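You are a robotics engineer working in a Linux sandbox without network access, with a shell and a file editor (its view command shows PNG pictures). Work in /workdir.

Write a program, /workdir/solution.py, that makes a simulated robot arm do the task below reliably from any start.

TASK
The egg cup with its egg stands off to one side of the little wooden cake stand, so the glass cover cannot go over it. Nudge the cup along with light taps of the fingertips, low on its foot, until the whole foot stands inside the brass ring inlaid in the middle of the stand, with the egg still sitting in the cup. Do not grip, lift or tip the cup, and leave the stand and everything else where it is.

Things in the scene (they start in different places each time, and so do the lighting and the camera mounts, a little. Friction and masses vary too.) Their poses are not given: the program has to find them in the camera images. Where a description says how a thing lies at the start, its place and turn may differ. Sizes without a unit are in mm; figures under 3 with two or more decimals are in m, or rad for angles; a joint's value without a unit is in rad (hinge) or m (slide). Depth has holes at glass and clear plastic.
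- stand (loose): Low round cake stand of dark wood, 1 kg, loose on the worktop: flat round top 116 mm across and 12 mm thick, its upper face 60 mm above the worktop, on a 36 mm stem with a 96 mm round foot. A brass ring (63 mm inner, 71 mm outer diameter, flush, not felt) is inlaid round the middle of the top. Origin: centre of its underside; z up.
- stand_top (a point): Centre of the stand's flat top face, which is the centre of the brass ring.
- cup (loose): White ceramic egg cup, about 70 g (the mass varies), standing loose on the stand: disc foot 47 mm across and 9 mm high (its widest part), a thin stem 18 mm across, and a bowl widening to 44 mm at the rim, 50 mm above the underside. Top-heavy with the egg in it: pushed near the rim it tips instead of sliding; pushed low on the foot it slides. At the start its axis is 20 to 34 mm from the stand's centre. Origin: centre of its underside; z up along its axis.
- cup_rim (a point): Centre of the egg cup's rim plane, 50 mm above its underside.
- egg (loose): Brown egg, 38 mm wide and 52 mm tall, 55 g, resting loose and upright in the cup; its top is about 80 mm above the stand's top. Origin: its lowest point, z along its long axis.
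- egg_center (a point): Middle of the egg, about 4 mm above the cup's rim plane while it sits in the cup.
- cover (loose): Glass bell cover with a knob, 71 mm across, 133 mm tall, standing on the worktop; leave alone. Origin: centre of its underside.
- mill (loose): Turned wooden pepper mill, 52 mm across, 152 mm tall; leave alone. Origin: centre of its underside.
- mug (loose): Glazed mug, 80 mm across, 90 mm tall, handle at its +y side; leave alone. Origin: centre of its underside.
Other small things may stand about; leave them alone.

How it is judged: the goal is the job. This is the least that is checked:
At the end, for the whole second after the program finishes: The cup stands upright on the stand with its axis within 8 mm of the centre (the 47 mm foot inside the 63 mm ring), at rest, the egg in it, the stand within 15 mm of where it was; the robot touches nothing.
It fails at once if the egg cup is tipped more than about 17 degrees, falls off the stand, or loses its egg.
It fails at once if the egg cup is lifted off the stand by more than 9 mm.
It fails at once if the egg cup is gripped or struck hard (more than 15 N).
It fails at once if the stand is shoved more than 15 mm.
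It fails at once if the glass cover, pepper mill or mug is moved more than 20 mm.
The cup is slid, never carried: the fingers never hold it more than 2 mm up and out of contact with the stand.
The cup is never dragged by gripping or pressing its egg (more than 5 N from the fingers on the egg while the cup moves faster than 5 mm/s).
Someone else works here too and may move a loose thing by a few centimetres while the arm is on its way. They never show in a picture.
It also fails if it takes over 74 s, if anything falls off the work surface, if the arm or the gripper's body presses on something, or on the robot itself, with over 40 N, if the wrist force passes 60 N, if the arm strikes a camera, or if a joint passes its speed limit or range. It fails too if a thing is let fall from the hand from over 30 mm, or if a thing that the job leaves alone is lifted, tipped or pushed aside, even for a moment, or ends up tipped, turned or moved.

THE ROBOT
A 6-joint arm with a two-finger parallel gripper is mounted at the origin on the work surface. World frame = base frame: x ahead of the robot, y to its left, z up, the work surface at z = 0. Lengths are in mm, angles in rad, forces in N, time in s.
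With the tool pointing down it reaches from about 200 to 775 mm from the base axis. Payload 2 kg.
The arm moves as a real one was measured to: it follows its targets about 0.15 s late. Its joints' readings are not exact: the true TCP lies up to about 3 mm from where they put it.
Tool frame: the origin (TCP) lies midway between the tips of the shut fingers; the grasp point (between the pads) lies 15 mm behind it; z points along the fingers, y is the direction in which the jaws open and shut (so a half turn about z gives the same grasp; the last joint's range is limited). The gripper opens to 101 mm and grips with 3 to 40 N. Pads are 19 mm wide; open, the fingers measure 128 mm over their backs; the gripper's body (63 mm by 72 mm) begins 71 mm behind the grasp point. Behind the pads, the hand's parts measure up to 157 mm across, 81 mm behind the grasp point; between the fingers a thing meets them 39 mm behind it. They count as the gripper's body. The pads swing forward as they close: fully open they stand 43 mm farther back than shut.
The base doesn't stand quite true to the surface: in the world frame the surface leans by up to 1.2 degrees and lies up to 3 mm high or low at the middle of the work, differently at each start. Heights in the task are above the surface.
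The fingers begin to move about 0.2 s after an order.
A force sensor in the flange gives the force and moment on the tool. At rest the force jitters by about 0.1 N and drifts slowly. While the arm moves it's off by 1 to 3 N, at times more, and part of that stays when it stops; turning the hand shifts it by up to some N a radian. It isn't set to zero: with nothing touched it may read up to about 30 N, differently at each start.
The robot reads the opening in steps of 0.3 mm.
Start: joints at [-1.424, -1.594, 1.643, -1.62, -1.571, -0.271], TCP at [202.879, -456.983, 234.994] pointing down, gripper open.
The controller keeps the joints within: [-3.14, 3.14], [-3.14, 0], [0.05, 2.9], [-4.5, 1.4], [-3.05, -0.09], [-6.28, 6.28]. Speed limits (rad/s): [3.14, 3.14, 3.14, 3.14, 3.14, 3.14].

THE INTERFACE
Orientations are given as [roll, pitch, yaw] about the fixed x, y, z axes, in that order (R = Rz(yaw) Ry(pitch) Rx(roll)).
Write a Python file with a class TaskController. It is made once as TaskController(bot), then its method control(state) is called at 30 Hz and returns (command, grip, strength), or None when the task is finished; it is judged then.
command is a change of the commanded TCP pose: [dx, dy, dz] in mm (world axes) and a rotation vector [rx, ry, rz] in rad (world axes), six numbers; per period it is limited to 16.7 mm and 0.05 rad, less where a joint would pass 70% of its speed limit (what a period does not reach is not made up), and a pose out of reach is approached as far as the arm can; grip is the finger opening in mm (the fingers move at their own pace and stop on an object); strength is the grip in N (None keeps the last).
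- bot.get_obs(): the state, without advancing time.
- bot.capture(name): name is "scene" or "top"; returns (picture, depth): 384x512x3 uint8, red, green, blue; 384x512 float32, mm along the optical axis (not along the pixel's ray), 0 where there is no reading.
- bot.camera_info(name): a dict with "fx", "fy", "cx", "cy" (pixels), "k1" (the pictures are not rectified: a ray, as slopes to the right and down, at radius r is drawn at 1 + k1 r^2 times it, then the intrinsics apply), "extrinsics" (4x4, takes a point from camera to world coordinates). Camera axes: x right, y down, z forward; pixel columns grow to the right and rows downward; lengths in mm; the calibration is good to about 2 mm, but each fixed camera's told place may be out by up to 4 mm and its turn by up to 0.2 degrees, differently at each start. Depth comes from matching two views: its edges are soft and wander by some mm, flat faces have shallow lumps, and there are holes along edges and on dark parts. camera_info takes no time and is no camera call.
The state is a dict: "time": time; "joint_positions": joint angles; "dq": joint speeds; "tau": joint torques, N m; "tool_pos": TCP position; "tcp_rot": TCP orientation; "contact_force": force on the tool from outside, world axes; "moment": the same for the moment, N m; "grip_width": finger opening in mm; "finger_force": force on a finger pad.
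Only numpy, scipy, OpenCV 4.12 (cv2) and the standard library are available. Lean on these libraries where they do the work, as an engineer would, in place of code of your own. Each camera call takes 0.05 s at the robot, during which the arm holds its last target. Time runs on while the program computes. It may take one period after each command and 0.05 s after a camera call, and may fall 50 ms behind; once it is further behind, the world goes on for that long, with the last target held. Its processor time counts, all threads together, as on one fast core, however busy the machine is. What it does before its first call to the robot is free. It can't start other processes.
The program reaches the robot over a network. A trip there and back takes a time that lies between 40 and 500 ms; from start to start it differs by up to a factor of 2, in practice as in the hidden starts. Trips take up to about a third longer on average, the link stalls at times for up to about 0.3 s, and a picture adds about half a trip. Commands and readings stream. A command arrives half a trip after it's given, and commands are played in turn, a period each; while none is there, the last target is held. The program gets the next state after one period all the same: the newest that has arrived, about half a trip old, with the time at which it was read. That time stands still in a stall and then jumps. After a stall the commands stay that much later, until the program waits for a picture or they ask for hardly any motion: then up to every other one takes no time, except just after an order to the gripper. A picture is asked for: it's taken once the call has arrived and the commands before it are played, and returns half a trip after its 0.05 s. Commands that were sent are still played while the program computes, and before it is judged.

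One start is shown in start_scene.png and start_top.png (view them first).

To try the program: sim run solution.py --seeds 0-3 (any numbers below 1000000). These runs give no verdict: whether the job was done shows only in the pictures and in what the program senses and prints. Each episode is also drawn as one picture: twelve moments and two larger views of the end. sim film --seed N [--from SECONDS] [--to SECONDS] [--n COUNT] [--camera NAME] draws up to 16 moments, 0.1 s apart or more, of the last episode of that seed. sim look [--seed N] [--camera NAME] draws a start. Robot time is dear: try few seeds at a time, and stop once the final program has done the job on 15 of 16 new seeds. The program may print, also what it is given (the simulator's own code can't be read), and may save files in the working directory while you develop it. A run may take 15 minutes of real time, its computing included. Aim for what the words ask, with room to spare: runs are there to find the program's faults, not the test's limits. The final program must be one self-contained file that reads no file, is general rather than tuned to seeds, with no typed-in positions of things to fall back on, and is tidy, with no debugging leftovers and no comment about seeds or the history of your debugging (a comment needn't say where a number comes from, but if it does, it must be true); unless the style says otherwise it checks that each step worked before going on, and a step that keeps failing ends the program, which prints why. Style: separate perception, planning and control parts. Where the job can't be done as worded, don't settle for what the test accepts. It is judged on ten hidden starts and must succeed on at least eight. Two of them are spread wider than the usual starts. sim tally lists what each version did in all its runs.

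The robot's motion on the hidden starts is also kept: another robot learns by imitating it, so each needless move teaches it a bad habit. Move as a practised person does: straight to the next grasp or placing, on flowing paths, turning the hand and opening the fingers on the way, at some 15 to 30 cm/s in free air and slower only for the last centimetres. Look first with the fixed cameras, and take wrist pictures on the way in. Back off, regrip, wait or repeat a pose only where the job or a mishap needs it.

View /workdir/start_scene.png

View /workdir/start_top.png

```bash
cd /workdir; ls -la; sim --help; sim run --help; sim look --help; sim film --help; nproc; python3 -c "import matplotlib; print('mpl')"
```

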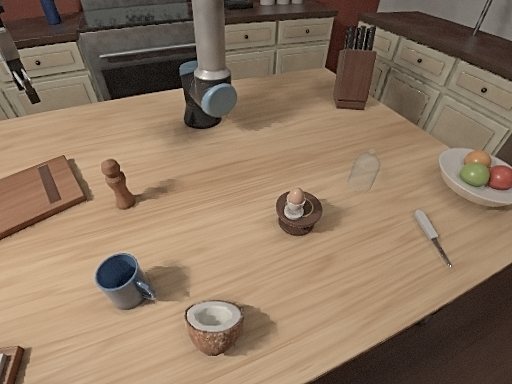

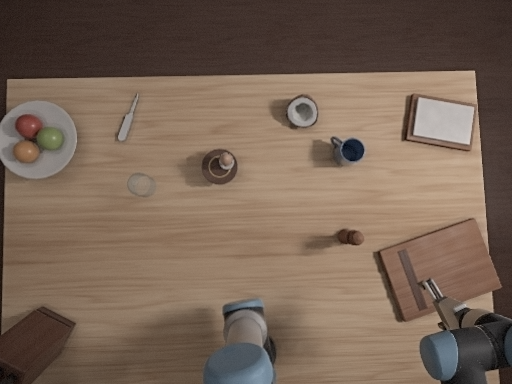

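```text
total 528
drwxr-xr-x  3 agent agent   4096 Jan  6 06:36 .
drwxr-xr-x 23 root  root    4096 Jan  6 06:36 ..
drwxr-xr-x  2 agent agent   4096 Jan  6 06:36 pics
-rw-r--r--  1 agent agent 281522 Jan  1  1970 start_scene.png
-rw-r--r--  1 agent agent 244708 Jan  1  1970 start_top.png
usage: sim [-h] {run,look,film,tally} ...

positional arguments:
  {run,look,film,tally}

options:
  -h, --help            show this help message and exit
usage: sim run [-h] [--seeds SEEDS] [--film] program

positional arguments:
  program

options:
  -h, --help     show this help message and exit
  --seeds SEEDS
  --film
usage: sim look [-h] [--seed SEED] [--camera CAMERA]

options:
  -h, --help       show this help message and exit
  --seed SEED
  --camera CAMERA
usage: sim film [-h] [--seed SEED] [--from START] [--to STOP] [--n N]
                [--camera CAMERA]

options:
  -h, --help       show this help message and exit
  --seed SEED
  --from START
  --to STOP
  --n N
  --camera CAMERA
4
Traceback (most recent call last):
  File "<string>", line 1, in <module>
    import matplotlib; print('mpl')
    ^^^^^^^^^^^^^^^^^
ModuleNotFoundError: No module named 'matplotlib'
```

```bash
cd /workdir; mkdir -p data; cat > grab.py <<'E'
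import numpy as np, pickle, time, os
class TaskController:
    def __init__(s, bot):
        s.bot=bot
        d={'obs':bot.get_obs()}
        for n in ('scene','top'):
            d[n]=[bot.capture(n) for _ in range(2)]
            d[n+'_info']=bot.camera_info(n)
        d['obs2']=bot.get_obs()
        k=len([f for f in os.listdir('data') if f.startswith('g')])
        pickle.dump(d,open('data/g%d.pkl'%k,'wb'))
        print(k,d['obs'],d['obs2']['time'],d['scene_info'],d['top_info'])
    def control(s,state):
        return None
E
sim run grab.py --seeds 0-5; ls data pics; which sim; python3 -V
```

```text
seed 0: ran (2.76 s)
  peaks (forces smoothed over 0.04 s; joint_speed as a share of its limit): {'wrist_N': 0.02, 'joint_speed': 0.0}
  printed:
    1 {'time': 0.0, 'joint_positions': array([-1.424328, -1.593912,  1.64346 , -1.620288, -1.5708  , -0.27138 ]), 'dq': array([ 1.13761091e-03, -6.66062582e-04, -2.49887536e-03, -8.26405000e-04,
           -1.89134775e-03,  4.22682245e-05]), 'tau': array([-1.92547786e-01, -2.09007618e+01, -2.25578171e+01, -2.43591137e+00,
           -5.46493803e-03,  2.44137458e-03]), 'tool_pos': array([ 202.86242642, -456.96290001,  234.96895707]), 'tcp_rot': array([-3.14158109e+00,  5.52499843e-05, -1.15294800e+00]), 'contact_force': array([  4.99616714,   9.53935335, -15.97437966]), 'moment': array([ 0.30768087, -0.01908483,  0.08594577]), 'finger_force': 0.0, 'grip_width': 100.76400000000001} 1.3667 {'fx': 269.7686171408315, 'fy': 269.7686171408315, 'cx': 254.61168518333653, 'cy': 189.4577373943276, 'k1': -0.055037577262840295, 'extrinsics': array([[ 4.28873025e-01,  6.42427630e-01, -6.35102093e-01,
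             9.54108023e+02],
           [ 9.03273247e-01, -2.94954058e-01,  3.11608000e-01,
            -2.05580391e+02],
           [ 1.28596495e-02, -7.07310995e-01, -7.06785530e-01,
             5.63017174e+02],
           [ 0.00000000e+00,  0.00000000e+00,  0.00000000e+00,
             1.00000000e+00]])} {'fx': 373.56602656330796, 'fy': 373.56602656330796, 'cx': 252.7284614924781, 'cy': 191.9560145844663, 'k1': 0.008180598128407136, 'extrinsics': array([[-5.91778467e-03, -9.93251279e-01,  1.15831239e-01,
             4.05195284e+02],
           [-9.99942427e-01,  6.91456711e-03,  8.20554680e-03,
            -1.90351885e+01],
           [-8.95109273e-03, -1.15776012e-01, -9.93235014e-01,
             1.22806388e+03],
           [ 0.00000000e+00,  0.00000000e+00,  0.00000000e+00,
             1.00000000e+00]])}
seed 1: ran (2.95 s)
  peaks (forces smoothed over 0.04 s; joint_speed as a share of its limit): {'wrist_N': 0.04, 'joint_speed': 0.0}
  printed:
    2 {'time': 0.0, 'joint_positions': array([-1.424292, -1.593888,  1.643412, -1.620324, -1.570788, -0.271284]), 'dq': array([-0.00025314,  0.00055366, -0.00219122, -0.00061217,  0.00197062,
            0.00190191]), 'tau': array([ 3.46211624e-01, -2.13134182e+01, -2.25277654e+01, -2.41846785e+00,
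            3.17615035e-02,  5.50393272e-03]), 'tool_pos': array([ 202.88731373, -456.98535697,  234.98458864]), 'tcp_rot': array([-3.14158562e+00, -5.77018764e-06, -1.15300800e+00]), 'contact_force': array([ 1.40308502, -9.13926162, -4.12042715]), 'moment': array([0.03315093, 0.00906692, 0.0071245 ]), 'finger_force': 0.0, 'grip_width': 100.76400000000001} 1.5167 {'fx': 269.7686171408315, 'fy': 269.7686171408315, 'cx': 254.61168518333653, 'cy': 189.4577373943276, 'k1': -0.055037577262840295, 'extrinsics': array([[ 4.75928942e-01,  5.80065693e-01, -6.61071429e-01,
             9.64483457e+02],
           [ 8.79481438e-01, -3.15617521e-01,  3.56227428e-01,
            -2.20726045e+02],
           [-2.01041547e-03, -7.50938994e-01, -6.60368522e-01,
             5.19311012e+02],
           [ 0.00000000e+00,  0.00000000e+00,  0.00000000e+00,
             1.00000000e+00]])} {'fx': 373.56602656330796, 'fy': 373.56602656330796, 'cx': 252.7284614924781, 'cy': 191.9560145844663, 'k1': 0.008180598128407136, 'extrinsics': array([[-2.01332038e-02, -9.93863935e-01,  1.08761820e-01,
             4.10435290e+02],
           [-9.99797198e-01,  2.00642987e-02, -1.72797705e-03,
             5.82368214e+00],
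           [-4.64855567e-04, -1.08774553e-01, -9.94066336e-01,
             1.25019016e+03],
           [ 0.00000000e+00,  0.00000000e+00,  0.00000000e+00,
             1.00000000e+00]])}
seed 2: ran (2.59 s)
  peaks (forces smoothed over 0.04 s; joint_speed as a share of its limit): {'wrist_N': 0.03, 'joint_speed': 0.0}
  printed:
    0 {'time': 0.0, 'joint_positions': array([-1.424244, -1.593888,  1.643424, -1.620288, -1.570824, -0.27126 ]), 'dq': array([-0.0008179 , -0.0010142 ,  0.00209569,  0.00080837,  0.00175142,
           -0.00197487]), 'tau': array([-3.17254214e-01, -2.08221844e+01, -2.25630011e+01, -2.43955445e+00,
           -1.20491245e-02, -4.23903469e-03]), 'tool_pos': array([ 202.89499998, -456.9613043 ,  234.97509086]), 'tcp_rot': array([ 3.14157787e+00,  5.01208564e-05, -1.15298400e+00]), 'contact_force': array([ -0.37411625,  -3.44553273, -13.7207879 ]), 'moment': array([ 0.09384023, -0.20076501,  0.04938981]), 'finger_force': 0.0, 'grip_width': 100.76400000000001} 1.2083 {'fx': 269.7686171408315, 'fy': 269.7686171408315, 'cx': 254.61168518333653, 'cy': 189.4577373943276, 'k1': -0.055037577262840295, 'extrinsics': array([[ 4.07824415e-01,  6.41305353e-01, -6.49928219e-01,
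             9.71918513e+02],
           [ 9.13054747e-01, -2.88940591e-01,  2.87826970e-01,
            -2.02379659e+02],
           [-3.20566758e-03, -7.10802911e-01, -7.03383925e-01,
             5.48684189e+02],
           [ 0.00000000e+00,  0.00000000e+00,  0.00000000e+00,
             1.00000000e+00]])} {'fx': 373.56602656330796, 'fy': 373.56602656330796, 'cx': 252.7284614924781, 'cy': 191.9560145844663, 'k1': 0.008180598128407136, 'extrinsics': array([[ 1.47885582e-02, -9.92248713e-01,  1.23384724e-01,
             3.95013773e+02],
           [-9.99802474e-01, -1.63129291e-02, -1.13534788e-02,
             5.00985653e+00],
           [ 1.32782409e-02, -1.23192451e-01, -9.92293963e-01,
             1.25031853e+03],
           [ 0.00000000e+00,  0.00000000e+00,  0.00000000e+00,
             1.00000000e+00]])}
seed 3: ran (3.06 s)
  peaks (forces smoothed over 0.04 s; joint_speed as a share of its limit): {'wrist_N': 0.03, 'joint_speed': 0.0}
  printed:
    3 {'time': 0.0, 'joint_positions': array([-1.42428 , -1.593888,  1.6434  , -1.6203  , -1.57074 , -0.271296]), 'dq': array([-6.39940281e-04,  1.62131231e-03,  3.22196844e-05,  1.08195171e-03,
           -3.57727394e-04, -1.39044686e-03]), 'tau': array([-4.74354653e-01, -2.12659285e+01, -2.25341982e+01, -2.41498845e+00,
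           -3.51536528e-02, -9.01643835e-04]), 'tool_pos': array([ 202.90808362, -456.97685651,  234.98808741]), 'tcp_rot': array([-3.14153616e+00, -7.07223170e-06, -1.15298400e+00]), 'contact_force': array([4.51634486, 0.02061662, 0.49750844]), 'moment': array([-0.01209097, -0.05701218,  0.04326587]), 'finger_force': 0.0, 'grip_width': 100.76400000000001} 1.6417 {'fx': 269.7686171408315, 'fy': 269.7686171408315, 'cx': 254.61168518333653, 'cy': 189.4577373943276, 'k1': -0.055037577262840295, 'extrinsics': array([[ 4.28920707e-01,  6.46008750e-01, -6.31426736e-01,
             9.61437145e+02],
           [ 9.03299925e-01, -2.99962757e-01,  3.06710922e-01,
            -2.13833893e+02],
           [ 8.73343444e-03, -7.01922389e-01, -7.12199893e-01,
             5.56723823e+02],
           [ 0.00000000e+00,  0.00000000e+00,  0.00000000e+00,
             1.00000000e+00]])} {'fx': 373.56602656330796, 'fy': 373.56602656330796, 'cx': 252.7284614924781, 'cy': 191.9560145844663, 'k1': 0.008180598128407136, 'extrinsics': array([[ 2.34968700e-02, -9.93622252e-01,  1.10284709e-01,
             3.87862210e+02],
           [-9.99620332e-01, -2.17631022e-02,  1.68985012e-02,
            -1.75413309e+00],
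           [-1.43905894e-02, -1.10639899e-01, -9.93756370e-01,
             1.24760901e+03],
           [ 0.00000000e+00,  0.00000000e+00,  0.00000000e+00,
             1.00000000e+00]])}
seed 4: ran (2.93 s)
  peaks (forces smoothed over 0.04 s; joint_speed as a share of its limit): {'wrist_N': 0.03, 'joint_speed': 0.0}
  printed:
    4 {'time': 0.0, 'joint_positions': array([-1.42428 , -1.593888,  1.643424, -1.620264, -1.570788, -0.271308]), 'dq': array([ 2.88432885e-04,  9.18765994e-04, -7.62263917e-05, -1.72192950e-03,
           -2.51546225e-04,  3.08169404e-04]), 'tau': array([ 3.01070740e-01, -2.14560893e+01, -2.25242469e+01, -2.41173011e+00,
            1.33611634e-02, -3.20573525e-03]), 'tool_pos': array([ 202.88925796, -456.95893714,  234.97269119]), 'tcp_rot': array([-3.14156632e+00,  6.35959689e-05, -1.15297200e+00]), 'contact_force': array([-11.2841405 ,  -0.97905695,  -3.39300725]), 'moment': array([-0.04718758,  0.30708306,  0.08528455]), 'finger_force': 0.0, 'grip_width': 100.76400000000001} 1.5167 {'fx': 269.7686171408315, 'fy': 269.7686171408315, 'cx': 254.61168518333653, 'cy': 189.4577373943276, 'k1': -0.055037577262840295, 'extrinsics': array([[ 4.21070819e-01,  6.00616707e-01, -6.79675612e-01,
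             9.76672801e+02],
           [ 9.06886604e-01, -2.92001580e-01,  3.03795596e-01,
            -1.83017488e+02],
           [-1.60016424e-02, -7.44308168e-01, -6.67644590e-01,
             5.48020985e+02],
           [ 0.00000000e+00,  0.00000000e+00,  0.00000000e+00,
             1.00000000e+00]])} {'fx': 373.56602656330796, 'fy': 373.56602656330796, 'cx': 252.7284614924781, 'cy': 191.9560145844663, 'k1': 0.008180598128407136, 'extrinsics': array([[ 1.31396789e-02, -9.93126619e-01,  1.16305061e-01,
             4.05136249e+02],
           [-9.99857336e-01, -1.18150826e-02,  1.20711109e-02,
            -3.93002064e+00],
           [-1.06139877e-02, -1.16447079e-01, -9.93140182e-01,
             1.25700226e+03],
           [ 0.00000000e+00,  0.00000000e+00,  0.00000000e+00,
             1.00000000e+00]])}
seed 5: ran (3.37 s)
  peaks (forces smoothed over 0.04 s; joint_speed as a share of its limit): {'wrist_N': 0.03, 'joint_speed': 0.0}
  printed:
    5 {'time': 0.0, 'joint_positions': array([-1.42428 , -1.593924,  1.643412, -1.620348, -1.570776, -0.271344]), 'dq': array([ 0.00065227,  0.00236532, -0.00076332, -0.00224835,  0.00075945,
            0.0001281 ]), 'tau': array([-3.08028189e-01, -2.06751087e+01, -2.25800959e+01, -2.44128948e+00,
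           -1.32334356e-02,  2.65954168e-03]), 'tool_pos': array([ 202.89754674, -456.98769209,  235.00433054]), 'tcp_rot': array([-3.14159014e+00, -6.67916203e-05, -1.15293600e+00]), 'contact_force': array([  2.15659141, -11.21060878,  -2.20153553]), 'moment': array([-0.77979179, -0.09167979, -0.30812598]), 'finger_force': 0.0, 'grip_width': 100.76400000000001} 1.9333 {'fx': 269.7686171408315, 'fy': 269.7686171408315, 'cx': 254.61168518333653, 'cy': 189.4577373943276, 'k1': -0.055037577262840295, 'extrinsics': array([[ 4.44724376e-01,  6.28607696e-01, -6.38022408e-01,
             9.59483749e+02],
           [ 8.95157849e-01, -2.87917220e-01,  3.40288261e-01,
            -2.22167857e+02],
           [ 3.02101816e-02, -7.22465251e-01, -6.90746919e-01,
             5.44662972e+02],
           [ 0.00000000e+00,  0.00000000e+00,  0.00000000e+00,
             1.00000000e+00]])} {'fx': 373.56602656330796, 'fy': 373.56602656330796, 'cx': 252.7284614924781, 'cy': 191.9560145844663, 'k1': 0.008180598128407136, 'extrinsics': array([[-1.48055369e-02, -9.93741780e-01,  1.10716174e-01,
             3.99112449e+02],
           [-9.99890392e-01,  1.47147566e-02, -1.63703040e-03,
            -4.34526976e+00],
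           [-2.37605244e-06, -1.10728276e-01, -9.93850718e-01,
             1.23874753e+03],
           [ 0.00000000e+00,  0.00000000e+00,  0.00000000e+00,
             1.00000000e+00]])}
6 run
data:
g0.pkl
g1.pkl
g2.pkl
g3.pkl
g4.pkl
g5.pkl

pics:
/bin/sim
Python 3.13.15
```

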